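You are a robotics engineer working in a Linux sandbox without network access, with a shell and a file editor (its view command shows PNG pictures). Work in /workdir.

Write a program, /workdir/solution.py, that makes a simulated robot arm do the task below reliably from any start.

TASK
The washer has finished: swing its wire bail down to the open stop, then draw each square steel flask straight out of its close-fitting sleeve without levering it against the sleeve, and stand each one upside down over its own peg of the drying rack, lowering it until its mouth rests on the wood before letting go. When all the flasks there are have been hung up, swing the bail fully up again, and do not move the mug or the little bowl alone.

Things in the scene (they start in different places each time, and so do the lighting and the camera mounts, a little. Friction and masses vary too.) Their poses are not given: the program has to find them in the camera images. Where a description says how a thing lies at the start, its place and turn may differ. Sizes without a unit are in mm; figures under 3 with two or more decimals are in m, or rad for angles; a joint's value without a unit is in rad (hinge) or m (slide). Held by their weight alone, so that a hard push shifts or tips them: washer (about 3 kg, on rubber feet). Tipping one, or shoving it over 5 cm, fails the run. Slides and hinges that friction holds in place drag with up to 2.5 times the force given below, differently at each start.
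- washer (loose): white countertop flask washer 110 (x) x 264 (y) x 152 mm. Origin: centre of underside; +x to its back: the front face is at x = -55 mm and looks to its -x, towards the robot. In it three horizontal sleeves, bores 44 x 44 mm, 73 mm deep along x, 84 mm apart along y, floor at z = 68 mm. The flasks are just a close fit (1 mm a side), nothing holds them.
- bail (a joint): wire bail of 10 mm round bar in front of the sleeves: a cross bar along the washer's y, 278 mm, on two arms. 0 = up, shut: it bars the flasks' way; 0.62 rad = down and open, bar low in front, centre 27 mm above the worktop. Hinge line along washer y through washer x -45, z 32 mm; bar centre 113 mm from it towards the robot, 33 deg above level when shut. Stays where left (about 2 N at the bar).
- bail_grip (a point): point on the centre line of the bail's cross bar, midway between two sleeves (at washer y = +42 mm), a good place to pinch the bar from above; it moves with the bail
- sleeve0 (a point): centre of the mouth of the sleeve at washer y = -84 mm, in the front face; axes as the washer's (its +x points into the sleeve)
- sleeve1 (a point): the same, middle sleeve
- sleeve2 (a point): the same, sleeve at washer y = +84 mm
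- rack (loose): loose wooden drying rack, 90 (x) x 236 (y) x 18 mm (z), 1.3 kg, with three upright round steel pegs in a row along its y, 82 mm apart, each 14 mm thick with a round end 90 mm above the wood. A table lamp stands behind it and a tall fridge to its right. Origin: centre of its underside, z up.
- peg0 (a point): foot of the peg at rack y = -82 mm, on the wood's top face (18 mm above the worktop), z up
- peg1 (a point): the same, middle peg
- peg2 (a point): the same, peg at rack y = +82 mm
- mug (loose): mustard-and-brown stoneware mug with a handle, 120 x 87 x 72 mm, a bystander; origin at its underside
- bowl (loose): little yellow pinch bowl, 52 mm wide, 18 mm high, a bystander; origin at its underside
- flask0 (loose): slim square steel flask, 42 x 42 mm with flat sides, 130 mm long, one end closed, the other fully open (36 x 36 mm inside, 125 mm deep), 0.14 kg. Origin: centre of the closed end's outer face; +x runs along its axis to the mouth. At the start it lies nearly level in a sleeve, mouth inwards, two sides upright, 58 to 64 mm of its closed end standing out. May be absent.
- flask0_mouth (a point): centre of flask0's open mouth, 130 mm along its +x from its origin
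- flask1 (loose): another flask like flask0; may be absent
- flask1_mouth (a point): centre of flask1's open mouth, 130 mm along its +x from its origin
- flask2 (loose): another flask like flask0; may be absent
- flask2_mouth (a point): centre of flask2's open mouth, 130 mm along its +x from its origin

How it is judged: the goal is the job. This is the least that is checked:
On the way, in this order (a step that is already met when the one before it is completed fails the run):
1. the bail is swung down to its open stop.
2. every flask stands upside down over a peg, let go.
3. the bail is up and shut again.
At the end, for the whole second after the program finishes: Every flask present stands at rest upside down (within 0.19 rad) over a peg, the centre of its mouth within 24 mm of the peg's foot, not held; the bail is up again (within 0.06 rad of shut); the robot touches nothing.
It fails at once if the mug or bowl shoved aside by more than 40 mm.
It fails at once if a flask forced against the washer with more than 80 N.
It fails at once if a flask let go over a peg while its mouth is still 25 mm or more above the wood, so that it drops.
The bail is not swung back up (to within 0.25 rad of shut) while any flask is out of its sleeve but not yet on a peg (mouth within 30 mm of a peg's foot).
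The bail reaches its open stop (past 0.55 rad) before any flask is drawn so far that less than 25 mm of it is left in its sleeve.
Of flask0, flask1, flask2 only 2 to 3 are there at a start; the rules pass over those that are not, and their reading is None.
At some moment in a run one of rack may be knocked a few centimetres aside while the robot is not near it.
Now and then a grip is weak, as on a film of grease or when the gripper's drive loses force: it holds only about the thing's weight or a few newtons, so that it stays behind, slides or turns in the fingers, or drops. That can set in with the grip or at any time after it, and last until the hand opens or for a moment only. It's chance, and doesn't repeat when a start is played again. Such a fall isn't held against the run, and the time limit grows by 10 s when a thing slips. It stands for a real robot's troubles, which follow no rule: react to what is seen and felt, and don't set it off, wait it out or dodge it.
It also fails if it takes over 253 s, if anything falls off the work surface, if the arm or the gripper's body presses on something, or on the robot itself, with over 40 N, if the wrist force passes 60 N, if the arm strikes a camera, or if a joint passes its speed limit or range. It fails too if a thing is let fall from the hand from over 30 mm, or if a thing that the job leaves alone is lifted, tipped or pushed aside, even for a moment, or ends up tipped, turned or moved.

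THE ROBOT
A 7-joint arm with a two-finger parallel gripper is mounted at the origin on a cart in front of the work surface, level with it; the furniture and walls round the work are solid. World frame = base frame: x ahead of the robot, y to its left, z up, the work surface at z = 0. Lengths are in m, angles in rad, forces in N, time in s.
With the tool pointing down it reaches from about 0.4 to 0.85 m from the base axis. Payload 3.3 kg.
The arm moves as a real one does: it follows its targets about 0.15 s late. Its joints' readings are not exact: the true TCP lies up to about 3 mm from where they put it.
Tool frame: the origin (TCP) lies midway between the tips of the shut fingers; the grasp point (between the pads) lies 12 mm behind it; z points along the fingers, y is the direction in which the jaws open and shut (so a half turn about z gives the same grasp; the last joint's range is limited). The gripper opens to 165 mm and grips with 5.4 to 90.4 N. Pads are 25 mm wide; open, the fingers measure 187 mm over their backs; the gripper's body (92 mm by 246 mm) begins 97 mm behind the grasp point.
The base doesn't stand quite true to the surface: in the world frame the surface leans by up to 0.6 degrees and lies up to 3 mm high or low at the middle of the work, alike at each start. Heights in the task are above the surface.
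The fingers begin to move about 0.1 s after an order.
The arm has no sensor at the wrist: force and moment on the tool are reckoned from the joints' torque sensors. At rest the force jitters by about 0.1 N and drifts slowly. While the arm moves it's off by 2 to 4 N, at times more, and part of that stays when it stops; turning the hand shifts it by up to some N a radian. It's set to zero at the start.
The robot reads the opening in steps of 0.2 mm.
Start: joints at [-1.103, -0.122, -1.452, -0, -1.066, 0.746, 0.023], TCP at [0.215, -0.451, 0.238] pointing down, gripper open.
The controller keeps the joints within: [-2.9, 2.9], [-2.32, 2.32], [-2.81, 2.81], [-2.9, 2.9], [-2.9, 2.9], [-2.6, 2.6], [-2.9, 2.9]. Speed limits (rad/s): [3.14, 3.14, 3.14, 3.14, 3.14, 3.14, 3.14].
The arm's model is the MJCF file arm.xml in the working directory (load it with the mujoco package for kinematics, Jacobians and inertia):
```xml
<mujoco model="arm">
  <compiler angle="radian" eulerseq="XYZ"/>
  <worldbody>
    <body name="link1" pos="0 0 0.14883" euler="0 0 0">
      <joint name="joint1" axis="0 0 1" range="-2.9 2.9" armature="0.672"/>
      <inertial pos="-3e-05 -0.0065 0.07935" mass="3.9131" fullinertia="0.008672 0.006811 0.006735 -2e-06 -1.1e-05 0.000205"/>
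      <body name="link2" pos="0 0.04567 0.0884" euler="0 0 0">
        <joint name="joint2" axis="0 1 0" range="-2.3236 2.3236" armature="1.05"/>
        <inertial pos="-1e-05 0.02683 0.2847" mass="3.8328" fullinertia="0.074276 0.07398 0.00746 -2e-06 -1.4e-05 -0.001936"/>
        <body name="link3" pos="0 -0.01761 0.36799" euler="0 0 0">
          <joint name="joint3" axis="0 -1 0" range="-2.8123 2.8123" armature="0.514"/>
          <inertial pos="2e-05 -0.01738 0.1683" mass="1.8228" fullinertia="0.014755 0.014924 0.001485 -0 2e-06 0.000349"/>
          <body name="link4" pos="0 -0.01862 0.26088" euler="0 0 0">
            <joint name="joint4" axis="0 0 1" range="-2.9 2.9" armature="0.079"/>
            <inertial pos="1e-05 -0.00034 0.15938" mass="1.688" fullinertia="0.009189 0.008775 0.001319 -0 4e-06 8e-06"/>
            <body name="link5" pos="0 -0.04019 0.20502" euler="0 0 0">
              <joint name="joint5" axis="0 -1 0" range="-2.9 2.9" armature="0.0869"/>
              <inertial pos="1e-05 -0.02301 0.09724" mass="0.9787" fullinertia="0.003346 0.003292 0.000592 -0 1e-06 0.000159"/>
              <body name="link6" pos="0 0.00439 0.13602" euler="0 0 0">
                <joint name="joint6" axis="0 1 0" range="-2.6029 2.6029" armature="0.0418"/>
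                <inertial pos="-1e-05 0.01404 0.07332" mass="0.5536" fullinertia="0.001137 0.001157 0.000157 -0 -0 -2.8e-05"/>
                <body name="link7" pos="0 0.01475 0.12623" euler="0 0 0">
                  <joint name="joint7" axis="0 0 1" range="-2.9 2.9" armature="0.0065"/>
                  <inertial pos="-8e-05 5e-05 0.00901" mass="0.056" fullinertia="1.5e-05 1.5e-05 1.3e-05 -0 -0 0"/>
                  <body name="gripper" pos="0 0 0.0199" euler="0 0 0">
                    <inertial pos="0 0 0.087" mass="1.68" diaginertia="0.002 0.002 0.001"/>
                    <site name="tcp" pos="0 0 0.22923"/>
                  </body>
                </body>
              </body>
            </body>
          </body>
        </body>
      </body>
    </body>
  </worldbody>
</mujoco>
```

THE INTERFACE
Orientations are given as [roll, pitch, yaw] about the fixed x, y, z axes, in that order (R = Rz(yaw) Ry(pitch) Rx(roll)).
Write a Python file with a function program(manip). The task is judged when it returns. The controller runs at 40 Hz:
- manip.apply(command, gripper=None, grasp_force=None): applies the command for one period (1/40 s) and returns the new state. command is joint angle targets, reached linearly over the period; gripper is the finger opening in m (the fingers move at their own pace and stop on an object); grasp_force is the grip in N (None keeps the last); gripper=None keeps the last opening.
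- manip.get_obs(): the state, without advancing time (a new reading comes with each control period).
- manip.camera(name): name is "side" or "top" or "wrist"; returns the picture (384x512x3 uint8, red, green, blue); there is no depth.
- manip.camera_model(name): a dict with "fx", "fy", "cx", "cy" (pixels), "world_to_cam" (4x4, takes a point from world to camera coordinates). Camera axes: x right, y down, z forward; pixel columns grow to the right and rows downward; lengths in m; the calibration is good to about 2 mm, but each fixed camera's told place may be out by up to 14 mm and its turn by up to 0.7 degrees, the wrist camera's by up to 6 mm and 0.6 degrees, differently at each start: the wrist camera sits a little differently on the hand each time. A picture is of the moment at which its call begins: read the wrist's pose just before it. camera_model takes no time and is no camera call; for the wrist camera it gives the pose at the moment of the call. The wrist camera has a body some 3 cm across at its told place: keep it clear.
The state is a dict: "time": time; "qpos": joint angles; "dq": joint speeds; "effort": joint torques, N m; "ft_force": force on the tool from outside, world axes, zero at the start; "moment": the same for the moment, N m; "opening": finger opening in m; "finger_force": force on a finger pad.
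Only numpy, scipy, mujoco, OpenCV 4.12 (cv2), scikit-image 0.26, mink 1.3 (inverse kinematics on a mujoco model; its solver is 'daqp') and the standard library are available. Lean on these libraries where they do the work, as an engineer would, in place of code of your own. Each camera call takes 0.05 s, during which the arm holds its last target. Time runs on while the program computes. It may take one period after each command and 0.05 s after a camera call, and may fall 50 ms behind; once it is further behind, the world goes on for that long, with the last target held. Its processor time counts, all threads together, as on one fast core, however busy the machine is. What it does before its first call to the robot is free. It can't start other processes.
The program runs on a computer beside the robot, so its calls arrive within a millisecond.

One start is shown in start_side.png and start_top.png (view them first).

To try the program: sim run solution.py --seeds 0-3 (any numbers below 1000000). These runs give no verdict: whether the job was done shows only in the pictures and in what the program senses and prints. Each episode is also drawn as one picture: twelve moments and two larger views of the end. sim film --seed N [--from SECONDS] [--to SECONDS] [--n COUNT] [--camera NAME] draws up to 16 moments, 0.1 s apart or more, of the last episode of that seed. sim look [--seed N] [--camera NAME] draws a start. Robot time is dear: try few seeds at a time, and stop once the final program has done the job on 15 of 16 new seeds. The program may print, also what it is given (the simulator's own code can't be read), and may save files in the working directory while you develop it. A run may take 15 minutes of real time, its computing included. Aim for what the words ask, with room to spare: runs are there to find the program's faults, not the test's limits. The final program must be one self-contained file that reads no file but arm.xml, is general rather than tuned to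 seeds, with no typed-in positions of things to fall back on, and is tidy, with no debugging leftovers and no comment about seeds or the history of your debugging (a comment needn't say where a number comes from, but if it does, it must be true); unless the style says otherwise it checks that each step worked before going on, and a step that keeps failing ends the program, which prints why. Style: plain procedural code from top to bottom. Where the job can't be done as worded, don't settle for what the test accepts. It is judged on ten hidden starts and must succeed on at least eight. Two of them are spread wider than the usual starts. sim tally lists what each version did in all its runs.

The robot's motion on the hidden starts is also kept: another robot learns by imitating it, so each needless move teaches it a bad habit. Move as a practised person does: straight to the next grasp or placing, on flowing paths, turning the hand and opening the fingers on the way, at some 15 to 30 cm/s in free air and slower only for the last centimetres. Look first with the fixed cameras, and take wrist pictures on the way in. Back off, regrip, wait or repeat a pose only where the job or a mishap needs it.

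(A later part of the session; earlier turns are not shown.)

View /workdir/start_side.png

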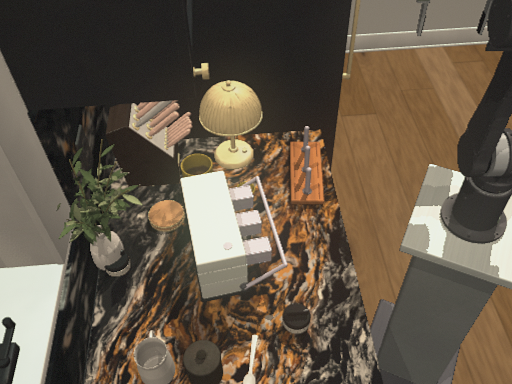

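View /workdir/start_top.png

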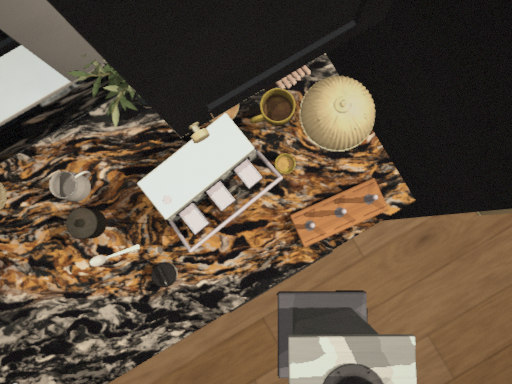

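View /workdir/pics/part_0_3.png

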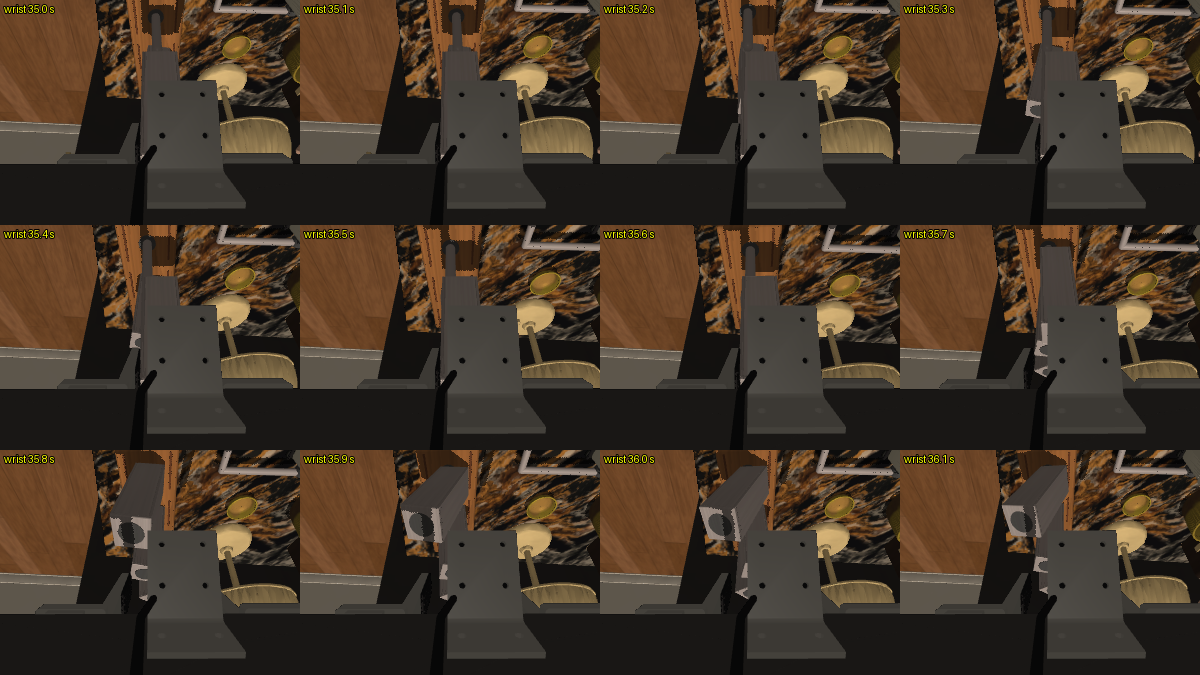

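```bash
cd /workdir; sim film --seed 8 --from 24.4 --to 25.5 --n 12 --camera top
```

```bash
cd /workdir; cat > dev/t13.py <<'E'
from show import *
for f in sorted(glob.glob('dev/data/run_*.pkl')):
    log,pics=load(f[-8:-4]);s,v=restore(pics[-2]);a=pics[7]['state']['pose']['rack'];s.pegs={};s.sleeves=[]
    r=S.find_top_face(s,v,v.channels[S.WOOD]*(v.hsv[2]>.5),S.RACK_BOX,S.PEG_Y);d=np.linalg.inv(a)@r
    print(f[-8:-4],d[:2,3]*1000,np.degrees(S.heading(d)))
E
python dev/t13.py
```

```text
picture: /workdir/pics/part_1_8.png
```

```text
0388 [-51.9625 401.7293] 60.77930889958386
0393 [-13.4233   6.4453] 1.4492151445009431
2662 [ 1.5648 -6.9595] -2.8608685053241265
5357 [323.9446  97.4943] -46.61561832694817
7085 [-1.1278  1.7828] -1.8625514612257659
7727 [18.0543 22.8132] 2.534380526763179
8484 [ 1.0845 -0.3457] 0.9956635426871726
9794 [18.2385 12.9895] 0.02880614792107743
```

View /workdir/pics/part_1_8.png

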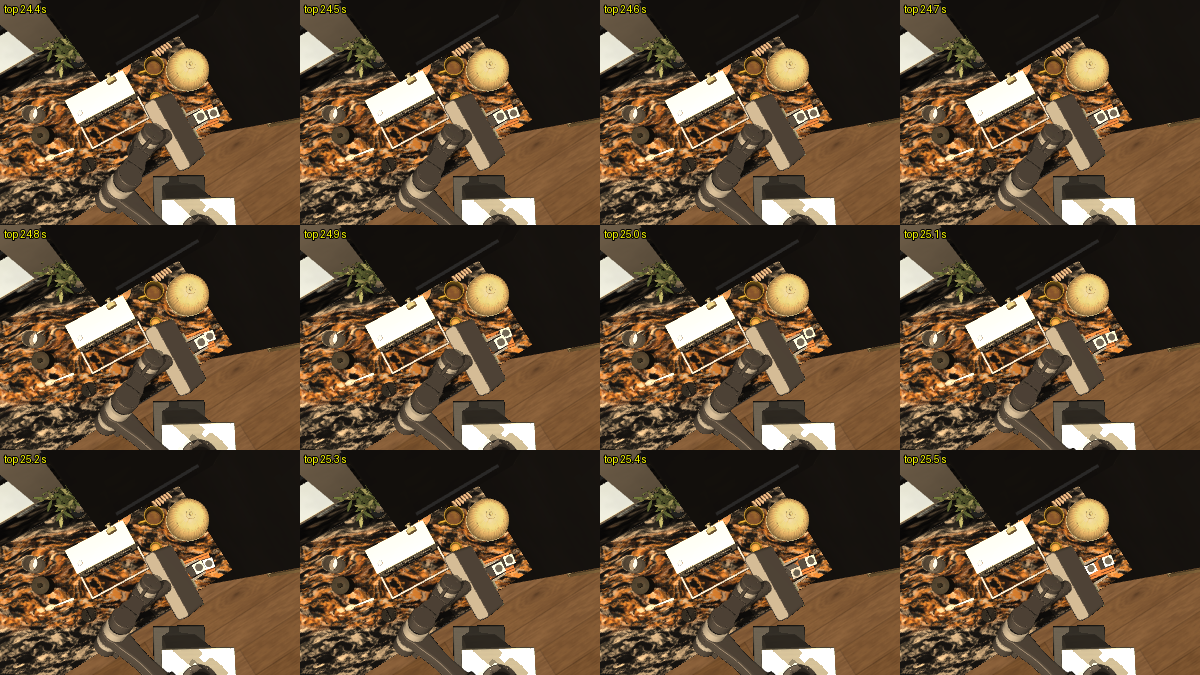

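```bash
cd /workdir; cat > /tmp/e.py <<'E'
import sys;sys.path.insert(0,'/workdir/dev');from ed import *
f='/workdir/solution.py'
rep(f,'PEG_FOOT, PEG_TIP, PEG_RADIUS = 0.018, 0.108, 0.007','PEG_FOOT, PEG_TIP, PEG_RADIUS, COLLAR_RADIUS = 0.018, 0.108, 0.007, 0.012')
rep(f,'DRAW = 0.082\n','DRAW_CLEAR = 0.012\n')
rep(f,'ROOM = 0.03\n','ROOM = 0.03\nUP = np.array([0, 0, 1.0, 0, 0, 0])\nBUMP = 12.0\n')
setfn(f,'held_frame','''
def frames(positions, headings, dips, rolls=0.0):
    """Poses whose x axes have these headings and dip this far below level."""
    angles = np.stack(np.broadcast_arrays(headings, dips, rolls), axis=-1)
    poses = np.zeros(angles.shape[:-1] + (4, 4))
    poses[..., :3, :3] = Rotation.from_euler("ZYX", angles).as_matrix()
    poses[..., :3, 3], poses[..., 3, 3] = positions, 1
    return poses


def held_frame(grip):
    """The flask's pose in the hand's frame, for one grip or many."""
    grip = np.asarray(grip)
    return np.linalg.inv(frames(grip[..., [0, 0, 1]] * [1, 0, 1], 0.0, np.pi / 2 + grip[..., 2]))


def gripping(end, turn, dip, grip):
    """The hand's pose for a grip on a flask whose closed end is at `end`."""
    point = moved(frame(end, (0, 0, turn)) @ frame(turn=(0, dip, 0)), (grip[0], 0, grip[1]))
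    return np.r_[point, turn, np.pi / 2 + dip + grip[2], 0]
''')
setfn(f,'in_sleeve','''
def in_sleeve(s, sleeve, end=FLASK_END_X):
    return s.pose["washer"] @ frame((end, SLEEVE_Y[sleeve], SLEEVE_Z))


def peg_point(s, peg, height=PEG_FOOT):
    return moved(s.pose["rack"], (0, PEG_Y[peg], height))
''')
rep(f,'def heading(pose):','def bearing(point):\n    return np.arctan2(point[1], point[0])\n\n\ndef heading(pose):')
rep(f,'return np.arctan2(pose[1, 0], pose[0, 0])','return bearing(pose[:, 0])')
rep(f,'''fixed.append('<geom type="sphere"''','''fixed.append('<geom group="1" type="sphere"''')
rep(f,'Group 3 hides nothing from view."""','\n\n    Geom group 0 may look like steel, group 1 does not, and group 3 hides nothing from view.\n    """')
rep(f,'lines of sight. \n','lines of sight.\n')
rep(f,'''<body name="rack" mocap="true"><geom pos="0 0 0.009" size="0.045 0.118 0.009"/>{"".join(pegs)}</body>''','''<body name="bail" mocap="true">{"".join(rods)}</body>
        <body name="rack" mocap="true">
          <geom group="1" pos="0 0 0.009" size="0.045 0.118 0.009"/>{"".join(pegs)}
        </body>''')
rep(f,'''    flasks = [f'<body name="flask{i}"''','''    rods = [f'<geom type="capsule" fromto="{ends}" size="0.005"/>' for ends in
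            ("0 0.138 0 -0.113 0.138 0", "-0.113 0.138 0 -0.113 -0.138 0", "-0.113 -0.138 0 0 -0.138 0")]
    flasks = [f'<body name="flask{i}"''')
setfn(f,'arrange','''
def arrange(s, opening, pegs=None):
    """Bring the scene model up to date; `pegs` stands in for the flasks now on pegs."""
    flasks = [on_peg(s, *item) for item in (s.pegs if pegs is None else pegs).items()]
    flasks += [in_sleeve(s, *item) for item in s.sleeves.items()]
    for i in range(3):
        put(s, f"flask{i}", flasks[i] if i < len(flasks) else None)
    put(s, "washer", s.pose["washer"])
    put(s, "bail", bail_frame(s, s.bail))
    put(s, "rack", s.pose["rack"])
    s.scene.model.geom("left").pos[1] = opening / 2 + 0.006
    s.scene.model.geom("right").pos[1] = -opening / 2 - 0.006


def stage(s, view):
    """Set the scene model as it was when a picture was taken."""
    arrange(s, view.opening)
    put(s, "hand", view.hand)
    put(s, "held", None if s.grip is None else view.hand @ held_frame(s.grip))
    for name, pose in view.links.items():
        put(s, name, None if view.name == "wrist" else pose)
    mujoco.mj_kinematics(s.scene.model, s.scene)
''')
setfn(f,'in_sight','''
def in_sight(s, view, points, body):
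    """Which of these world points on `body` show in the picture."""
    stage(s, view)
    eye = camera_pose(s, view)[:3, 3].copy()
    hits, distance = np.zeros(len(points), np.int32), np.zeros(len(points))
    mujoco.mj_multiRay(s.scene.model, s.scene, eye, unit(points - eye).ravel(), np.uint8([1, 1, 0, 0, 0, 0]),
                       True, s.scene.model.body(body).id, hits, distance, None, len(points), 3.0)
    pixels = project(s, view, points)
    inside = ((pixels > 3) & (pixels < np.array(view.image.shape[1::-1]) - 4)).all(axis=1)
    return inside & ((hits < 0) | (distance > np.linalg.norm(points - eye, axis=1) - 0.003))


def known_steel(s, view):
    """Mask of the pixels where something known may look like a flask."""
    stage(s, view)
    model, mask = s.scene.model, np.zeros(view.image.shape[:2], np.uint8)
    signs = np.array(list(product((-1, 1), repeat=3)))
    for geom in np.flatnonzero((model.geom_group == 0) & (model.geom_bodyid != model.body("held").id)):
        corners = model.geom_aabb[geom, :3] + signs * (model.geom_aabb[geom, 3:] + 0.001)
        if s.scene.geom_xpos[geom, 2] < 2:
            pixels = project(s, view, s.scene.geom_xpos[geom] + corners @ s.scene.geom_xmat[geom].reshape(3, 3).T)
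            cv2.fillConvexPoly(mask, cv2.convexHull(np.int32(np.rint(pixels))), 1)
    return mask
''')
setfn(f,'rack_outline','''
def rack_outline(eye):
    """The board's silhouette, the pegs, and the near half of the collar at each peg's foot."""
    rows = box_outline(RACK_BOX, 0.003, eye, WOOD)
    for y in PEG_Y:
        foot = np.array([0, y, PEG_FOOT])
        rows += rod_outline(foot + [0, 0, 0.012], (0, y, PEG_TIP - 0.006), PEG_RADIUS, eye, STEEL)
        for angle in bearing(eye - foot) + np.radians([-55, 0, 55]):
            out, side = np.array([[np.cos(angle), np.sin(angle), 0], [-np.sin(angle), np.cos(angle), 0]])
            rows.append(np.r_[foot + COLLAR_RADIUS * (0.96 * out - 0.45 * side),
                              foot + COLLAR_RADIUS * (0.96 * out + 0.45 * side), -out, WOOD])
    return rows
''')
rep(f,'lambda eye: bail_outline(eye, angles), None)','lambda eye: bail_outline(eye, angles), "bail")')
rep(f,'    s.fits=np.array(fits)\n','')
rep(f,'    s.debug = find_lamp(s, top, side), walls\n','')
rep(f,'def refine(s, view, body, least=0.45):\n    """Update the filter with a body\'s outline. False, and no change, if too little of it is found."""','def refine(s, view, body):\n    """Update the filter with a body\'s outline. Returns how much was found: 0, and no change, if too little."""')
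rep(f,'''            s.pose = before
            return False
        jacobian''','''            s.pose = before
            return 0.0
        jacobian''')
rep(f,'''    s.support = np.mean((peak > 0.3) & (abs(misfit) < 1.5)), len(peak)
    if s.support[0] < least:
        s.pose = before
        return False
    s.covariance = (covariance + covariance.T) / 2
    return True
''','''    agreed = (peak > 0.3) & (abs(misfit) < 1.5)
    if agreed.mean() < 0.35 or agreed.sum() < 5:
        s.pose = before
        return 0.0
    s.covariance = (covariance + covariance.T) / 2
    return peak[agreed].sum()
''')
setfn(f,'steel_share','')
setfn(f,'filled_sleeves','''
def filled_sleeves(s, views):
    """The sleeves that have steel in front of them, each with the washer x of its flask's closed end."""
    patch = np.array(list(product(np.linspace(0.008, 0.04, 7), np.linspace(-0.014, 0.014, 7), [0.021])))
    return {i: FLASK_END_X for i in range(3) if 0.65 < np.mean(
        [sample(view.channels[STEEL], project(s, view, moved(in_sleeve(s, i), patch))) for view in views])}
''')
t=open(f).read()
a=t.index('# ---------------------------------------------------------------- paths');b=t.index('# ---------------------------------------------------------------- moving')
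t=t[:a]+'''def track_washer(s):
    """Refine the washer with a wrist picture; the arm's own error shifts it a little each time."""
    loosen(s, "washer", ARM_ERROR)
    view = take_picture(s, "wrist")
    if not refine(s, view, "washer"):
        rival(s, [view], "washer", 0.0)


def track_rack(s, views):
    """Refine the rack with these pictures, following it if it was knocked. False if they don't show it."""
    loosen(s, "rack", ARM_ERROR)
    before = dict(s.pose), s.covariance.copy()
    return rival(s, views, "rack", sum(refine(s, view, "rack") for view in views), before)


def rival(s, views, body, support, before=None):
    """Search some centimetres round a body, and move it there if that fits clearly better than `support`."""
    kept = dict(s.pose), s.covariance.copy()
    s.pose, s.covariance = before or (s.pose, s.covariance)
    loosen(s, body, [0.02, 0.02, 0, 0, 0, 0.06])
    found = sum(refine(s, view, body) for view in views)
    if found < 1.15 * support + 1.5:
        s.pose, s.covariance = kept
    return max(found, support) > 0


# ---------------------------------------------------------------- finding a flask

def flask_skin():
    """Points over a flask's faces, with each face's normal and each point's share of a long face's area."""
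    points, normals = [], []
    grids = [np.linspace(0.002, 0.128, 10), np.linspace(-0.019, 0.019, 3), np.linspace(-0.019, 0.019, 3)]
    for axis, end in product(range(3), range(2)):
        face = list(product(*(grid if i != axis else [FLASK_BOX[end, i]] for i, grid in enumerate(grids))))
        points += face
        normals += [np.eye(3)[axis] * (2 * end - 1) / 30] * len(face)
    return np.float32(np.c_[points, np.ones(len(points))].T), np.float32(normals).T


def flask_evidence(s, view):
    """+1 where a picture shows steel that nothing else explains, -1 where it shows none, 0 where it can't tell."""
    steel = view.channels[STEEL]
    return (steel * (1 - 0.8 * s.backdrop.get(view.name, 0)) - (1 - steel)) * (1 - known_steel(s, view))


def coverage(s, sights, poses, held=False):
    """For each flask pose, the evidence it covers, in long faces. `held` poses are in the hand's frame."""
    total = np.zeros(len(poses))
    for view, evidence in sights:
        local = np.float32((np.linalg.inv(camera_pose(s, view)) @ (view.hand if held else np.eye(4)) @ poses)[:, :3])
        points = local @ s.skin[0]
        depth = np.maximum(points[:, 2], 0.01)
        column, row = (float(view.focal[i]) * points[:, i] / depth + float(view.centre[i]) for i in (0, 1))
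        middle = unit(local @ np.float32([FLASK_LENGTH / 2, 0, 0, 1]))
        facing = np.maximum(-np.einsum("ni,nij->nj", middle, local[:, :, :3]) @ s.skin[1], 0)
        total += (facing * cv2.remap(evidence, column, row, cv2.INTER_LINEAR)).sum(axis=1)
    return total


def climb(score, draws, spread, rounds=5):
    """Cross-entropy search from these draws: the best score and its parameters."""
    for step in range(rounds + 1):
        scores = score(draws)
        order = np.argsort(-scores)[:12]
        best = scores[order[0]], draws[order[0]]
        jitter = RANDOM.standard_normal((240, len(spread))) * spread * 0.7 ** step
        draws = np.r_[draws[order], np.repeat(draws[order], 20, axis=0) + jitter]
    return best


def measure_grip(s, views):
    """See how the flask sits in the fingers. True if it has slid or turned."""
    sights = [(view, flask_evidence(s, view)) for view in views]

    def score(grips):
        outside = np.maximum(abs(grips[:, :2] - [0.03, 0]) - [0.04, 0.025], 0).sum(axis=1)
        strain = np.linalg.norm((grips - s.grip) * [1, 2, 0.03], axis=1)
        return coverage(s, sights, held_frame(grips), True) - 50 * outside - 3 * strain

    near = s.grip + RANDOM.standard_normal((200, 3)) * [0.006, 0.002, 0.06]
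    far = s.grip + RANDOM.uniform([-0.04, -0.012, -1.8], [0.015, 0.018, 0.8], (600, 3))
    fit, grip = climb(score, np.r_[[s.grip], near, far], [0.005, 0.004, 0.08], 4)
    mouths = (held_frame([grip, s.grip]) @ [FLASK_LENGTH, 0, 0, 1])[:, :3]
    changed = fit > score(s.grip[None])[0] + 0.15 and np.linalg.norm(mouths[0] - mouths[1]) > 0.006
    if changed:
        s.grip = grip
    return changed


def search_sleeves(s, sights):
    """Best fit of a flask, drawn out some way and drooping, in a free sleeve: score, sleeve, closed end's x."""
    ends, droops = np.array(list(product(np.arange(-0.18, -0.105, 0.002), np.arange(-0.2, 0.01, 0.05)))).T
    fits = []
    for sleeve in {0, 1, 2} - set(s.sleeves):
        places = np.c_[ends, np.full(len(ends), SLEEVE_Y[sleeve]), SLEEVE_Z + droops * (SLEEVE_FRONT - ends)]
        scores = coverage(s, sights, s.pose["washer"] @ frames(places, 0.0, droops))
        fits.append((scores.max(), sleeve, ends[scores.argmax()]))
    return max(fits)


def search_pegs(s, sights):
    """Best fit of a flask standing round a free peg: score, peg, its turn on the rack."""
    shifts = np.linspace(-0.011, 0.011, 5)
    x, y, turns = np.array(list(product(shifts, shifts, np.radians(np.arange(0, 90, 15))))).T
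    fits = []
    for peg in {0, 1, 2} - set(s.pegs):
        places = np.c_[x, y + PEG_Y[peg], np.full(len(x), PEG_FOOT + FLASK_LENGTH)]
        scores = coverage(s, sights, s.pose["rack"] @ frames(places, turns, np.pi / 2))
        fits.append((scores.max(), peg, turns[scores.argmax()]))
    return max(fits)


def resting(s, states):
    """Flask poses from rows of [x, y, heading, dip, roll, lift]: the middle, and the lowest corner's height."""
    poses = frames(0.0, *states[:, 2:5].T)
    drop = abs(poses[:, 2, :3]) @ (FLASK_BOX[1] - FLASK_BOX[0]) / 2
    height = s.pose["washer"][2, 3] + drop + abs(states[:, 5])
    poses[:, :3, 3] = np.c_[states[:, :2], height] - poses[:, :3, 0] * FLASK_LENGTH / 2
    return poses


def search_worktop(s, sights):
    """Best fit of a flask lying, leaning or standing within reach: score and pose. The first sight is the top's."""
    top, evidence = sights[0]
    eye, lines = rays(s, top, np.argwhere(cv2.blur(evidence, (7, 7)) > 0.55)[:, ::-1])
    spots = (eye + lines * (FLASK_WIDTH - eye[2]) / lines[:, 2:])[:, :2]
    spots = spots[abs(np.linalg.norm(spots, axis=1) - np.mean(REACH)) < np.ptp(REACH) / 2]
    if len(spots) == 0:
        return 0.0, None
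    count = 4000
    draws = np.c_[RANDOM.choice(spots, count) + RANDOM.normal(0, 0.008, (count, 2)),
                  RANDOM.uniform(-np.pi, np.pi, count), RANDOM.choice([0, 0, 0, 0.3, 0.3, 0.7, 1.1, np.pi / 2], count),
                  np.zeros(count), RANDOM.choice([0, 0, 0, PEG_FOOT], count)]

    def score(states):
        return coverage(s, sights, resting(s, states)) - 0.3 * abs(states[:, 4]) - 5 * abs(states[:, 5])

    fit, state = climb(score, draws, [0.008, 0.008, 0.15, 0.15, 0.15, 0.005], 9)
    return fit, resting(s, state[None])[0]


def closed_end_first(s, views, pose):
    """The flask's pose, turned end for end if the dark disc that marks its closed end is at the other end."""
    grid = np.array(list(product([0], *[np.linspace(-0.017, 0.017, 9)] * 2)))
    shifts = np.array(list(product([0], *[np.linspace(-0.005, 0.005, 5)] * 2)))
    disc = np.clip((np.linalg.norm(grid, axis=1) - 0.0135) / 0.003, -1, 1)
    ends, votes = (pose, pose @ frame((FLASK_LENGTH, 0, 0), (0, np.pi, 0))), [0.0, 0.0]
    for view, (i, end) in product(views, enumerate(ends)):
        toward = camera_pose(s, view)[:3, 3] - end[:3, 3]
        facing = -end[:3, 0] @ unit(toward)
        if facing > 0.2 and in_sight(s, view, moved(end, grid), "held").mean() > 0.9:
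            shades = sample(view.hsv[2], project(s, view, moved(end, shifts[:, None] + grid)))
            match = unit(shades - shades.mean(axis=1, keepdims=True)) @ unit(disc - disc.mean())
            votes[i] += (match.max() - 0.7) * facing / np.linalg.norm(toward)
    return ends[np.argmax(votes)]


'''+t[a:b]+open('/workdir/dev/p3.py').read()
open(f,'w').write(t)
rep(f,'LIGHT, WOOD, STEEL =','ARM_ERROR = [0.0008] * 3 + [0.001, 0.001, 0.002]\nLIGHT, WOOD, STEEL =')
E
cat > dev/p3.py <<'E'
# ---------------------------------------------------------------- moving

def follow(s, poses, stop=None):
    """Command one pose per tick, slower while a joint is near its top speed. False if `stop` ended the move."""
    poses, place, rate = np.vstack([s.hand, *poses]), 0.0, 1.0
    while place < len(poses) - 1:
        place += rate
        s.hand = resampled(poses, np.arange(len(poses)), [place])[0]
        step = solve_joints(s, s.target, s.hand) - s.target
        haste = abs(step).max() / (JOINT_SPEED * TICK)
        rate = min(1.0, rate / max(haste, 0.9))
        s.target = s.target + step / max(1, haste / 1.25)
        s.obs = s.manip.apply(s.target, s.opening, s.force)
        s.forces.append(s.obs["ft_force"])
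        if stop and stop():
            return False
    return True


def jolt(s):
    """How far the force on the tool has just left its recent level, which takes out the reading's drift."""
    if len(s.forces) < 12:
        return np.zeros(3)
    return np.mean(s.forces[-3:], axis=0) - np.median(s.forces[-26:-6], axis=0)


def holding(s, width=FLASK_WIDTH):
    return abs(s.obs["opening"] - width) < 0.004


def trouble(s):
    """A stop for moves: a bump, or the grip on a flask giving way."""
    grip = s.obs["finger_force"]

    def stop():
        slipped = s.grip is not None and (not holding(s) or (grip > 10 and s.obs["finger_force"] < grip / 2))
        return slipped or np.linalg.norm(jolt(s)) > BUMP
    return stop


def yield_to(s):
    """Stop pushing: take where the hand is as its target."""
    follow(s, [np.r_[measured_hand(s)[:3, 3], s.hand[3:]]])
    s.forces = []


def move(s, points, **pace):
    """Go through waypoints. False if trouble stopped the move."""
    done = follow(s, timed(route([s.hand, *points]), **pace), trouble(s))
    if np.linalg.norm(jolt(s)) > BUMP:
        yield_to(s)
    return done


def press(s, poses, direction, threshold, width=FLASK_WIDTH):
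    """Follow poses until what is held meets something along `direction` or is lost. False if neither."""
    stopped = not follow(s, poses, lambda: -jolt(s) @ direction > threshold or not holding(s, width))
    if stopped:
        yield_to(s)
    return stopped


def settle(s, tolerance):
    """Let the arm catch up with its target."""
    follow(s, [s.hand] * 16, lambda: np.linalg.norm(measured_hand(s)[:3, 3] - s.hand[:3]) < tolerance)


def approach(s, points, opening, goal, looks):
    """Follow waypoints, setting the fingers once clear of the start and looking on the way. False on a bump.

    Each look is (distance left, action); the rest of the path is then bent to the new `goal()`.
    """
    poses = timed(route(points))
    steps = [(travelled(poses)[-1] - 0.08, lambda: setattr(s, "opening", opening)), *looks, (-1, lambda: None)]
    for distance, action in sorted(steps, key=lambda step: -step[0]):
        count = np.sum(travelled(poses[::-1]) > distance)
        ramp = np.clip(np.arange(1, len(poses) + 1) / (0.6 * len(poses) + 1e-9), 0, 1)
        poses = poses + (ramp ** 2 * (3 - 2 * ramp))[:, None] * (goal() - poses[-1:])
        if not follow(s, poses[:count], trouble(s)):
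            yield_to(s)
            return False
        poses = poses[count:]
        action()
    return True


def close_on(s, width, force):
    """Shut the fingers. True if they stop on something about `width` thick."""
    s.opening, s.force, seen = 0.0, force, []
    for _ in range(40):
        follow(s, [s.hand])
        seen.append(s.obs["opening"])
        if len(seen) > 6 and seen[-1] < width + 0.012 and seen[-3] - seen[-1] < 0.0003:
            break
    s.forces = []
    return holding(s, width)


def let_go(s, opening):
    s.opening, s.grip = opening, None
    follow(s, [s.hand] * 30, lambda: s.obs["opening"] > opening - 0.008)
    s.forces = []


def departure(s):
    """The start of a route that takes the open fingers clear of what they were round."""
    return [s.hand, backed(s.hand, 0.08, 0.04)] if s.hand[2] < 0.2 else [s.hand]


def lookout(s):
    """A pose on the way to the bail from which the wrist camera sees the rack and the washer."""
    turn = bearing(s.pose["rack"][:3, 3] + s.pose["washer"][:3, 3]) - 0.1
    return np.array([0.34 * np.cos(turn), 0.34 * np.sin(turn), 0.27, turn, np.radians(148), 0])


# ---------------------------------------------------------------- the bail

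def bail_pose(s, angle, y, lean):
    """The hand pinching the bar, leaning away from the washer."""
    return backed(np.r_[bar_centre(s, angle, y), heading(s.pose["washer"]), np.pi - lean, -np.pi / 2], 0.002)


def choose_pinch(s):
    """Where along the bar, and how far leaning, the hand has most room for the whole swing."""
    arrange(s, BAIL_OPENING)
    put(s, "bail", None)
    options = list(product((0.042, -0.042) if s.sleeves else (0.042, 0.09, -0.042), np.radians([22, 28, 16])))
    costs = [crowding(s, [bail_pose(s, angle, *option) for angle in (0, 0.3, BAIL_OPEN)])[0].sum() + 0.3 * i
             for i, option in enumerate(options)]
    return options[np.argmin(costs)]


def swing_bail(s, end, head, looks):
    """Pinch the bar, swing it until its stop at `end` is felt or just passed, and see where it is."""
    pinch, start = choose_pinch(s), np.clip(s.bail, 0, BAIL_OPEN)

    def goal():
        return bail_pose(s, start, *pinch)

    points = clear_route(s, head, [backed(goal(), 0.07), goal()])
    if approach(s, points, BAIL_OPENING, goal, [*looks, (0.07, lambda: track_washer(s))]):
        settle(s, 0.002)
        if close_on(s, 2 * BAIL_RADIUS, BAIL_FORCE):
            # The bar rolls on the pads by its radius times the swing, so the fingers lead it by as much.
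            arc = np.array([backed(bail_pose(s, angle, *pinch), BAIL_RADIUS * (start - angle))
                            for angle in np.linspace(start, end + 0.02 * np.sign(end - start), 40)])
            poses = timed(arc, speed=0.12, arrival=0.03)
            if follow(s, poses[:-14], lambda: not holding(s, 2 * BAIL_RADIUS)):
                press(s, [*poses[-14:], *[poses[-1]] * 6], unit(arc[-1, :3] - arc[-2, :3]), 4.0, 2 * BAIL_RADIUS)
    s.opening = BAIL_OPENING
    follow(s, [s.hand])
    s.bail = bail_angle(s, [take_picture(s, name) for name in ("side", "wrist")])
    let_go(s, BAIL_OPENING)


def move_bail(s, end, head, looks=()):
    for _ in range(4):
        swing_bail(s, end, head, looks)
        if s.bail > BAIL_OPEN - 0.04 if end else s.bail < 0.03:
            return
        head, looks = [s.hand, backed(s.hand, 0.05)], ()
    raise RuntimeError(f"the bail stays at {s.bail:.2f} rad instead of {end:.2f}")


# ---------------------------------------------------------------- hanging a flask

def hang_pose(s, peg, grip, turn, height):
    """The hand holding a flask upside down over a peg, its mouth `height` above the rack's underside."""
    return gripping(peg_point(s, peg, height) + [0, 0, FLASK_LENGTH], turn, np.pi / 2, grip)


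def hang_options(s, peg, grip, start, step=10):
    """(cost, heading) for the hand over a peg, within the last joint's range and never leaning away from the robot."""
    outward, lean = bearing(peg_point(s, peg)), np.sin(grip[2])
    turns = start + np.radians(np.arange(-330, 331, step))
    turns = turns[(abs(turns - outward) < 2.9) & (lean * np.cos(turns - outward) < 0.25 - 0.7 * abs(lean))]
    near, _ = crowding(s, [hang_pose(s, peg, grip, turn, z) for turn in turns for z in (PEG_FOOT, 0.07, HOVER)])
    costs = near.reshape(-1, 3).max(axis=1) + 1.5 * abs(turns - start) + 8 * np.maximum(abs(turns - outward) - 2.6, 0)
    return sorted(zip(costs, turns))


def choose_peg(s, count):
    """The peg to fill next, looking ahead to the `count` flasks that are still to be hung."""
    grip, start, costs = (GRIP_ALONG, GRIP_UP, TILTS[0]), heading(s.pose["washer"]), {}
    orders = list(permutations(sorted({0, 1, 2} - set(s.pegs)), count))
    for peg, filled in {(order[i], frozenset(order[:i])) for order in orders for i in range(count)}:
        arrange(s, FLASK_OPENING, {**s.pegs, **dict.fromkeys(filled, 0.0)})
        costs[peg, filled] = hang_options(s, peg, grip, start, 15)[0][0]
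    totals = [sum(costs[order[i], frozenset(order[:i])] for i in range(count))
              - 10 * np.linalg.norm(peg_point(s, order[0]) - s.pose["washer"][:3, 3]) for order in orders]
    return orders[np.argmin(totals)][0]


def plan_carry(s, peg):
    """Waypoints that bring the held flask over a peg, first lifting it if it is low."""
    head = [s.hand]
    if s.hand[2] < 0.2 and np.linalg.norm(s.hand[:2] - peg_point(s, peg)[:2]) > 0.03:
        head.append(s.hand + np.r_[s.pose["washer"][:3, :3] @ (-0.012, 0, 0.07), 0, 0.1, 0])
    arrange(s, FLASK_OPENING)
    for _, turn in hang_options(s, peg, s.grip, s.hand[3]):
        hover = hang_pose(s, peg, s.grip, turn, HOVER)
        if reachable(s, [*head, hover, hang_pose(s, peg, s.grip, turn, PEG_FOOT)]):
            arrange(s, FLASK_WIDTH)
            far = np.linalg.norm((hover - s.hand) * METRIC) > 0.06
            return clear_route(s, head, [hover + 0.03 * UP, hover] if far else [hover], s.grip)[1:]
    raise RuntimeError("there is no way to bring the flask over a peg")


def mouth_offset(s, peg):
    """Where the held flask's mouth is from a peg's foot."""
    return moved(measured_hand(s) @ held_frame(s.grip), (FLASK_LENGTH, 0, 0)) - peg_point(s, peg)


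def lower_flask(s, peg):
    """Lower the flask round a peg. True if its mouth has come to rest on the wood."""
    above, inside, down = (hang_pose(s, peg, s.grip, s.hand[3], z)
                           for z in (PEG_TIP + 0.008, PEG_TIP - 0.028, PEG_FOOT - 0.008))
    poses = timed(route([s.hand, above, down]), speed=0.15, arrival=0.025)
    entry = np.sum(poses[:, 2] > inside[2])
    if press(s, poses[:entry], -UP[:3], 6.0):
        return False
    track_rack(s, [take_picture(s, "wrist")])
    if np.linalg.norm(mouth_offset(s, peg)[:2]) > 0.012:
        return False
    felt = press(s, [*poses[entry:], *[down] * 6], -UP[:3], 4.5)
    if holding(s) and not (felt and mouth_offset(s, peg)[2] < 0.008):
        measure_grip(s, [take_picture(s, name) for name in ("wrist", "top", "side")])
    return holding(s) and mouth_offset(s, peg)[2] < 0.008


def hang_flask(s, peg):
    """Carry the held flask to a peg and stand it there. False if it is lost on the way."""
    for _ in range(8):
        arrived = move(s, plan_carry(s, peg), arrival=0.1)
        settle(s, 0.004)
        if not holding(s):
            return False
        views = [take_picture(s, name) for name in ("wrist", "top") + (() if arrived else ("side",))]
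        seen = track_rack(s, views[:2])
        if measure_grip(s, views) and arrived:
            measure_grip(s, [*views, take_picture(s, "side")])
        if not seen or np.linalg.norm((hang_pose(s, peg, s.grip, s.hand[3], HOVER) - s.hand) * METRIC) > 0.01:
            continue
        if lower_flask(s, peg):
            turn = s.hand[3] - heading(s.pose["rack"])
            let_go(s, FLASK_OPENING)
            sights = [(view, flask_evidence(s, view)) for view in (take_picture(s, "wrist"),)]
            if coverage(s, sights, on_peg(s, peg, turn)[None])[0] < -0.05:
                return False
            s.pegs[peg] = turn
            return True
        if not holding(s):
            return False
        move(s, [s.hand + max(0, HOVER - PEG_FOOT - mouth_offset(s, peg)[2]) * UP])
    raise RuntimeError("the flask will not go over its peg")


# ---------------------------------------------------------------- drawing a flask

def draw_pose(s, sleeve, grip, end):
    return gripping(in_sleeve(s, sleeve, end)[:3, 3], heading(s.pose["washer"]), 0.0, grip)


def choose_grip(s, sleeve, peg):
    """The tilt of the fingers that leaves most room both at the sleeve and over the peg."""
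    arrange(s, FLASK_OPENING)
    grips, costs = [np.array([GRIP_ALONG, GRIP_UP, tilt]) for tilt in TILTS], []
    for rank, grip in enumerate(grips):
        near, _ = crowding(s, [draw_pose(s, sleeve, grip, end) for end in np.linspace(FLASK_END_X, DRAWN_END_X, 3)])
        costs.append(near.max() + hang_options(s, peg, grip, heading(s.pose["washer"]))[0][0] + 0.7 * rank)
    return grips[np.argmin(costs)]


def draw_flask(s, sleeve, peg):
    """Grip a flask and draw it straight out of its sleeve. False if it is not in the hand afterwards."""
    end = s.sleeves[sleeve]
    grip = choose_grip(s, sleeve, peg)

    def goal():
        return draw_pose(s, sleeve, grip, end)

    if np.linalg.norm((goal() - s.hand)[2:] * METRIC[2:]) < 0.005:
        arrived = move(s, [goal()])
    else:
        points = clear_route(s, departure(s), [backed(goal(), 0.1), goal()])
        arrived = approach(s, points, FLASK_OPENING, goal, [(0.055, lambda: track_washer(s))])
    if arrived:
        settle(s, 0.003)
        track_washer(s)
        move(s, [goal()])
    del s.sleeves[sleeve]
    if not (arrived and close_on(s, FLASK_WIDTH, FLASK_FORCE)):
        return False
    s.grip, distance = grip, end - DRAWN_END_X
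    for _ in range(3):
        drawn = move(s, [s.hand - np.r_[distance * s.pose["washer"][:3, 0], 0, 0, 0]], speed=0.08, departure=0.03)
        if not holding(s):
            return False
        views = [take_picture(s, name) for name in ("top", "side", "wrist")]
        track_rack(s, views[:1])
        slid = measure_grip(s, views)
        mouth = moved(np.linalg.inv(s.pose["washer"]) @ hand_frame(s.hand) @ held_frame(s.grip), (FLASK_LENGTH, 0, 0))
        inside = mouth[0] - SLEEVE_FRONT
        if inside < -0.004:
            return True
        if inside > 0.015 and (slid or not drawn):
            return False
        distance = inside + 0.012
    return True


# ---------------------------------------------------------------- a flask that got away

def find_flask(s):
    """Open the hand and find the missing flask: in a sleeve, round a peg, or loose on the worktop."""
    let_go(s, FLASK_OPENING)
    for cameras in (("top", "side"), ("top", "side", "wrist")):
        views = [take_picture(s, name) for name in cameras]
        track_rack(s, views)
        sights = [(view, flask_evidence(s, view)) for view in views]
        sleeved, pegged, loose = search_sleeves(s, sights), search_pegs(s, sights), search_worktop(s, sights)
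        if sleeved[0] > max(0.3, pegged[0], 0.75 * loose[0]):
            s.sleeves[sleeved[1]] = sleeved[2]
            return
        if pegged[0] > max(0.3, 0.85 * loose[0]):
            s.pegs[pegged[1]] = pegged[2]
            return
        if "wrist" not in cameras:
            arrange(s, FLASK_OPENING)
            move(s, clear_route(s, departure(s), [lookout(s)])[1:])
            settle(s, 0.004)
    if loose[0] < 0.6:
        raise RuntimeError("a flask got away and is nowhere to be seen")
    s.loose = closed_end_first(s, views, loose[1])


def attitudes(pose):
    """The (heading, dip) pairs that describe a square flask with two of its sides upright."""
    level = [pose[:3, i] for i in (1, 2) if abs(pose[2, i]) < min(abs(pose[2, 1:3])) + 0.15]
    turns = [bearing(sign * side) - np.pi / 2 for side in level for sign in (1, -1)]
    return [(bearing(pose[:3, 3]) + wrapped(turn - bearing(pose[:3, 3])),
             np.arctan2(-pose[2, 0], pose[:2, 0] @ (np.cos(turn), np.sin(turn)))) for turn in turns]


def room_cost(s, pose):
    """Cost of reaching down to a pose near the worktop; infinite if the hand doesn't fit or leans away."""
    near, gaps = crowding(s, [pose, backed(pose, 0.03), backed(pose, 0.07)])
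    outward = -hand_frame(pose)[:2, 2] @ unit(pose[:2])
    upright = abs(wrapped(pose[4] - np.pi)) < 1.0 and abs(pose[3] - bearing(pose)) < 2.7
    return near.max() if gaps.min() > 0.001 and outward < 0.35 and upright else np.inf


def lay_options(s, grip):
    """(cost, hand pose) for laying the held flask across the open bail, its mouth towards a free sleeve."""
    options = []
    for sleeve, dip in product({0, 1, 2} - set(s.sleeves), (0.35, 0.2, 0.1)):
        on_bar = frames(bar_centre(s, BAIL_OPEN, SLEEVE_Y[sleeve]), heading(s.pose["washer"]), dip)
        flask = on_bar @ frame((-0.048, 0, FLASK_WIDTH / 2 + BAIL_RADIUS))
        for turn, slope in attitudes(flask):
            pose = gripping(flask[:3, 3], turn, slope, grip)
            pose[4] %= 2 * np.pi
            options.append((room_cost(s, pose) - 10 * dip, tuple(pose)))
    return sorted(options)


def plan_pick(s, flask, peg):
    """The best grip on a loose flask: cost, hand pose, grip, and where to lay it if that grip can't hang it."""
    arrange(s, FLASK_OPENING)
    options = []
    for (turn, dip), pitch in product(attitudes(flask), np.radians(np.arange(130, 231, 12.5))):
        tilt = wrapped(pitch - np.pi / 2 - dip)
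        hangs = hang_options(s, peg, (GRIP_ALONG, 0, tilt), turn, 20)[:1] if abs(tilt) < 1.15 else []
        for along in (GRIP_ALONG,) if hangs else (0.04, 0.065, 0.09):
            grip = np.array([along, 0.003 * np.cos(dip), tilt])
            pose = gripping(flask[:3, 3], turn, dip, grip)
            pose[4] = pitch
            cost = room_cost(s, pose)
            if cost < np.inf and hangs:
                options.append((cost + hangs[0][0] + 6 * abs(tilt - TILTS[0]), pose, grip, None))
            elif cost < np.inf:
                more, place = lay_options(s, grip)[0]
                options.append((cost + more + 40, pose, grip, np.array(place)))
    for option in sorted(options, key=lambda option: option[0]):
        if option[0] < np.inf and reachable(s, [s.hand, backed(option[1], 0.1), option[1]]):
            return option
    raise RuntimeError("a dropped flask lies where the hand can't take it")


def pick_up(s, peg):
    """Pick up the loose flask. False if it is not in the hand afterwards, or was laid down for a better grip."""
    flask, s.loose = s.loose, None
    _, pose, grip, place = plan_pick(s, flask, peg)
    if not move(s, clear_route(s, departure(s), [backed(pose, 0.12), pose])[1:]):
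        return False
    settle(s, 0.002)
    if not close_on(s, FLASK_WIDTH, FLASK_FORCE):
        return False
    s.grip, lifted = grip, pose + 0.08 * UP
    if place is None:
        move(s, [lifted])
        if holding(s):
            measure_grip(s, [take_picture(s, name) for name in ("top", "side", "wrist")])
        return holding(s)
    points = clear_route(s, [pose, lifted + 0.08 * UP], [place + 0.14 * UP, place + 0.02 * UP], grip)
    if not move(s, points[1:]):
        return holding(s)
    press(s, timed(route([s.hand, place - 0.005 * UP]), arrival=0.025), -UP[:3], 4.5)
    return False


# ---------------------------------------------------------------- the job

def start(manip):
    """The program's state: the arm's solver and target, and what is known of the scene."""
    cv2.setNumThreads(1)
    model = mujoco.MjModel.from_xml_path("arm.xml")
    posture = mink.PostureTask(model, cost=0.002 * np.array([0, 1, 1.5, 1, 0.7, 0.5, 0.2]))
    posture.set_target(np.array([0, 0, -1.7, 0, -1.2, 0, 0]))
    s = SimpleNamespace(
        manip=manip, joints=mink.Configuration(model), tasks=[mink.FrameTask("tcp", "site", 1.0, 0.5), posture],
        limits=[mink.ConfigurationLimit(model, min_distance_from_limits=0.04)], opening=None, force=None, forces=[],
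        pose={}, covariance=1e-10 * np.eye(30), backdrop={}, skin=flask_skin(),
        bail=0.0, sleeves={}, pegs={}, grip=None, loose=None)
    build_scene(s)
    s.obs = manip.get_obs()
    s.target, hand = s.obs["qpos"], measured_hand(s)
    s.hand = np.r_[hand[:3, 3], bearing(hand[:, 1]) - np.pi / 2, np.pi, 0]
    return s


def survey(s):
    """Find everything from where the arm starts. Returns the two fixed cameras' pictures."""
    top, side, wrist = (take_picture(s, name) for name in ("top", "side", "wrist"))
    for name in ("top", "side"):
        loosen(s, name, [0.008] * 3 + [0.007] * 3)
    loosen(s, "wrist", [0.003] * 3 + [0.004] * 3)
    calibrate_wrist(s, wrist)
    _, saturation, value = top.hsv
    s.pose["washer"] = find_top_face(s, top, (saturation < 0.24) & (value > 0.55), WASHER_BOX)
    s.pose["rack"] = find_top_face(s, top, top.channels[WOOD] * (value > 0.5), RACK_BOX, PEG_Y)
    for name in ("washer", "rack"):
        if s.pose[name] is None:
            raise RuntimeError(f"the {name} is not in the top picture")
    for name in ("washer", "rack"):
        loosen(s, name, [0.02, 0.02, 0.0025, 0.005, 0.005, 0.04])
        if not refine(s, top, name) + refine(s, side, name):
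            raise RuntimeError(f"the {name}'s outline doesn't fit the pictures")
    s.sleeves = filled_sleeves(s, (top, side))
    if len(s.sleeves) < 2:
        raise RuntimeError("fewer than two flasks are to be seen")
    s.backdrop = {view.name: view.channels[STEEL] * (1 - known_steel(s, view)) for view in (top, side)}
    map_surroundings(s, top, side)
    return top, side


def unload(s):
    pictures = survey(s)
    count = len(s.sleeves)

    left = np.linalg.norm((lookout(s) - bail_pose(s, 0, 0.042, 0.4)) * METRIC)
    move_bail(s, BAIL_OPEN, [s.hand, lookout(s)],
              [(left + 0.05, lambda: track_rack(s, [take_picture(s, "wrist")])),
               (left - 0.03, lambda: track_washer(s))])
    map_surroundings(s, *pictures)

    mishaps = 0
    while len(s.pegs) < count:
        peg = choose_peg(s, count - len(s.pegs))
        held = draw_flask(s, min(s.sleeves), peg) if s.loose is None else pick_up(s, peg)
        if not (held and hang_flask(s, peg)):
            mishaps += 1
            if mishaps > 8:
                raise RuntimeError("the flasks keep getting away")
            find_flask(s)

    move_bail(s, 0.0, departure(s))
    move(s, [backed(s.hand, 0.06)], arrival=0.1)
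    settle(s, 0.004)


def program(manip):
    try:
        unload(start(manip))
        print("Done: every flask is on a peg and the bail is shut.")
    except RuntimeError as reason:
        print(f"Stopped: {reason}.")
E
cp solution.py dev/v1.py; python /tmp/e.py; python - <<'E'
import sys;sys.path.insert(0,'/workdir/dev');from ed import *
f='/workdir/solution.py'
rep(f,'DRAW_CLEAR = 0.012\n','DRAWN_END_X = SLEEVE_FRONT - FLASK_LENGTH - 0.012\n')
rep(f,'rise if that','x') if 0 else 0
rep(f,'if that is worth its length; and their cost."""','if that is worth its length."""')
rep(f,'option[0])[::-1]','option[0])[1]')
E
cat > dev/show.py <<'E'
import sys;sys.path.insert(0,'/workdir');from common import *
from viz import *
import solution as S,time,copy
def load(n): return pickle.load(open(f'/workdir/dev/data/run_{n}.pkl','rb'))
def restore(pics,ii,keep=None):
    s=S.start(Fake(pics[:3]+[pics[i] for i in ii]));S.survey(s);st=copy.deepcopy(pics[ii[0]]['state'])
    if isinstance(st['sleeves'],list): st['sleeves']={i:S.FLASK_END_X for i in st['sleeves']};st['bail']=.62
    s.__dict__.update(st);return s,[S.take_picture(s,pics[i]['cam']) for i in ii]
def trace(log,t0,t1,step=3):
    for q,h,g,f,o in [l for l in log if t0<=l[4]['time']<=t1][::step]:
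        T=fk(o['qpos'])@S.frame((0,0,-.012));H=S.hand_frame(h);R=S.frame(turn=(0,0,h[3]))[:3,:3]
        print('%.2f'%o['time'],(h[:3]*1000).round(1),np.degrees(h[3:]).round(),'err',((T-H)[:3,3]@R*1000).round(1),'F',(o['ft_force']@R).round(1),'op %.1f ff %.1f'%(o['opening']*1000,o['finger_force']))
if __name__=='__main__':
    log,pics=load(sys.argv[1]);trace(log,*map(float,sys.argv[2:4]),*map(int,sys.argv[4:5]))
E
cat > dev/t14.py <<'E'
from show import *
for f in sorted(glob.glob('dev/data/run_*.pkl')):
    n=f[-8:-4];log,pics=load(n)
    for i,p in enumerate(pics[:-3]):
        if p['cam']=='wrist' and p['state']['grip'] is not None and p['obs']['opening']>.04:
            hover=fk(p['obs']['qpos'])[2,3]>.15
            s,vs=restore(pics,[i,i+1] if hover else [i+1,i+2,i]);g0=s.grip.copy();r0=s.pose['rack']
            t=time.process_time();ok=S.track_rack(s,vs if hover else vs[:1]);t1=time.process_time()-t;d=np.linalg.inv(r0)@s.pose['rack']
            t=time.process_time();ch=S.measure_grip(s,vs);t2=time.process_time()-t;o=''
            for wrong in ([-.02,0,0],[0,0,-.15],[0,0,.6]):
                s.grip=g0+wrong;c=S.measure_grip(s,vs);m=(S.held_frame([s.grip,g0])@[.13,0,0,1])[:,:3];o+=' | %d %.1f %s'%(c,np.linalg.norm(m[0]-m[1])*1000,((s.grip-g0)*[1000,1000,57.3]).round().astype(int))
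            print(n,i,'H' if hover else 'D',int(ok),(d[:2,3]*1000).round().astype(int),'%.1f'%np.degrees(S.heading(d)),'t %.2f %.2f'%(t1,t2),'changed' if ch else '',o)
E
python dev/t14.py
```

```text
0388 11 D 1 [0 0] 0.1 t 0.05 0.05 changed  | 0 20.0 [-20   0   0] | 0 15.0 [ 0  0 -9] | 1 8.5 [-5 -7 -7]
0388 14 H 1 [0 0] 0.1 t 0.07 0.04   | 1 28.3 [-22   5  -7] | 0 15.0 [ 0  0 -9] | 1 37.9 [-30   6  -9]
0388 21 D 1 [37 -1] -0.7 t 0.06 0.06 changed  | 1 9.8 [-10  -4  -2] | 1 9.6 [-9 -4 -3] | 1 2.9 [-3 -4 -3]
0388 24 H 1 [39 -2] -0.2 t 0.13 0.04   | 1 18.6 [-15   2  -4] | 1 14.8 [-12   2  -4] | 1 16.3 [-13   2  -4]
0393 11 D 1 [0 0] 0.0 t 0.05 0.05   | 1 18.3 [-8  4 -7] | 0 15.0 [ 0  0 -9] | 1 3.7 [2 1 3]
0393 14 H 1 [0 0] -0.0 t 0.09 0.03   | 1 4.2 [-3  1 -1] | 0 15.0 [ 0  0 -9] | 1 3.9 [-3  1 -1]
0393 21 D 1 [0 1] -0.0 t 0.05 0.04   | 1 9.4 [-9 -3 -2] | 0 15.0 [ 0  0 -9] | 1 3.0 [ 2 -1  1]
0393 24 H 1 [0 0] 0.0 t 0.07 0.04   | 1 38.5 [-29  -4 -14] | 0 15.0 [ 0  0 -9] | 1 37.7 [-27  -9 -17]
0393 31 D 1 [0 1] -0.0 t 0.05 0.06   | 0 20.0 [-20   0   0] | 0 15.0 [ 0  0 -9] | 1 19.8 [-3  1 12]
0393 34 H 1 [0 0] -0.0 t 0.08 0.03   | 0 20.0 [-20   0   0] | 0 15.0 [ 0  0 -9] | 1 8.7 [-5  0 -4]
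2662 11 D 1 [0 0] 0.0 t 0.05 0.05 changed  | 1 10.9 [-10  -1   1] | 0 15.0 [ 0  0 -9] | 1 6.6 [4 0 3]
2662 14 H 1 [-1  0] 0.0 t 0.09 0.03   | 1 31.4 [-23  -3 -12] | 0 15.0 [ 0  0 -9] | 1 31.4 [-23  -4 -12]
2662 21 D 1 [0 0] -0.0 t 0.04 0.04   | 1 13.6 [-14   0   0] | 1 2.3 [0 1 2] | 1 2.1 [0 2 2]
2662 24 H 1 [0 0] 0.0 t 0.10 0.03   | 0 20.0 [-20   0   0] | 0 15.0 [ 0  0 -9] | 1 10.7 [ 4  1 -5]
5357 21 D 1 [-14  37] -0.1 t 0.05 0.04 changed  | 0 20.0 [-20   0   0] | 1 7.5 [-8  3  2] | 1 7.9 [-8  4  3]
5357 24 H 1 [-15 -45] -1.2 t 0.07 0.03   | 1 27.2 [-20   3  -8] | 0 15.0 [ 0  0 -9] | 1 15.7 [-11   1  -5]
5357 31 D 1 [-14 -13] -0.1 t 0.05 0.04   | 0 20.0 [-20   0   0] | 1 6.6 [-7  1  1] | 1 6.7 [-7  0  0]
5357 34 H 1 [-15   0] 0.3 t 0.09 0.03   | 0 20.0 [-20   0   0] | 0 15.0 [ 0  0 -9] | 1 15.6 [-2 10 15]
7085 11 D 1 [0 1] -0.0 t 0.06 0.06 changed  | 1 19.5 [ -7  -1 -10] | 1 16.9 [ 7  0 -9] | 1 16.7 [ 6  2 -8]
7085 14 H 1 [ 0 -1] -0.1 t 0.11 0.04   | 1 23.2 [-17   3  -6] | 0 15.0 [ 0  0 -9] | 1 3.3 [ 3 -2 -1]
7085 21 D 1 [0 1] -0.0 t 0.04 0.04   | 1 4.8 [ 5  0 -1] | 1 5.4 [ 5 -2 -2] | 1 5.1 [ 5 -1 -2]
7085 24 H 1 [0 0] -0.0 t 0.06 0.03   | 0 20.0 [-20   0   0] | 0 15.0 [ 0  0 -9] | 1 6.2 [ 2 12 10]
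7727 11 D 1 [18 23] 0.2 t 0.05 0.04   | 1 22.5 [-14   5  -7] | 0 15.0 [ 0  0 -9] | 1 15.6 [-2 15  0]
7727 14 H 1 [18 19] -0.5 t 0.11 0.05   | 0 20.0 [-20   0   0] | 0 15.0 [ 0  0 -9] | 1 25.2 [-21   3  -5]
7727 21 D 1 [17 23] -0.0 t 0.07 0.04   | 0 20.0 [-20   0   0] | 1 3.8 [3 2 2] | 1 4.8 [4 4 4]
7727 24 H 1 [17  4] -0.3 t 0.05 0.03   | 0 20.0 [-20   0   0] | 0 15.0 [ 0  0 -9] | 1 3.6 [-3  0 -1]
7727 31 D 1 [17 22] 0.3 t 0.05 0.05   | 0 20.0 [-20   0   0] | 0 15.0 [ 0  0 -9] | 1 0.7 [0 9 6]
7727 34 H 1 [17 16] -0.1 t 0.11 0.05   | 0 20.0 [-20   0   0] | 0 15.0 [ 0  0 -9] | 1 3.3 [0 5 5]
8484 11 D 1 [0 0] 0.1 t 0.04 0.04 changed  | 1 39.4 [-13  -2 -21] | 0 15.0 [ 0  0 -9] | 1 33.6 [  1  -3 -21]
8484 14 H 1 [ 0 -1] -0.0 t 0.09 0.03   | 0 20.0 [-20   0   0] | 0 15.0 [ 0  0 -9] | 1 3.2 [-3 -3 -1]
8484 21 D 1 [0 0] 0.0 t 0.04 0.04   | 1 14.8 [-15  -1   1] | 0 15.0 [ 0  0 -9] | 1 2.8 [-1 -1  1]
8484 24 H 1 [0 0] 0.0 t 0.08 0.04   | 0 20.0 [-20   0   0] | 0 15.0 [ 0  0 -9] | 1 11.2 [-8 -2 -5]
8484 31 D 1 [0 0] 0.0 t 0.07 0.06   | 1 5.4 [-1  0  3] | 1 3.7 [-2 -1  2] | 1 5.0 [-1  0  3]
8484 34 H 1 [0 0] -0.0 t 0.13 0.04   | 0 20.0 [-20   0   0] | 0 15.0 [ 0  0 -9] | 1 3.8 [-4 -3 -1]
9794 11 D 1 [0 0] 0.0 t 0.05 0.04   | 1 20.9 [-13  -5 -11] | 0 15.0 [ 0  0 -9] | 1 13.6 [  1  -5 -11]
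9794 14 H 1 [0 0] 0.0 t 0.05 0.03   | 1 22.7 [-19   4  -5] | 0 15.0 [ 0  0 -9] | 1 11.8 [ 6 -5  3]
9794 21 D 1 [0 0] -0.0 t 0.05 0.04   | 1 10.3 [-10   1   2] | 1 5.5 [4 1 3] | 1 10.0 [-10   0   2]
9794 24 H 1 [0 0] 0.0 t 0.08 0.04   | 0 20.0 [-20   0   0] | 0 15.0 [ 0  0 -9] | 1 9.4 [-7  3 -2]
```

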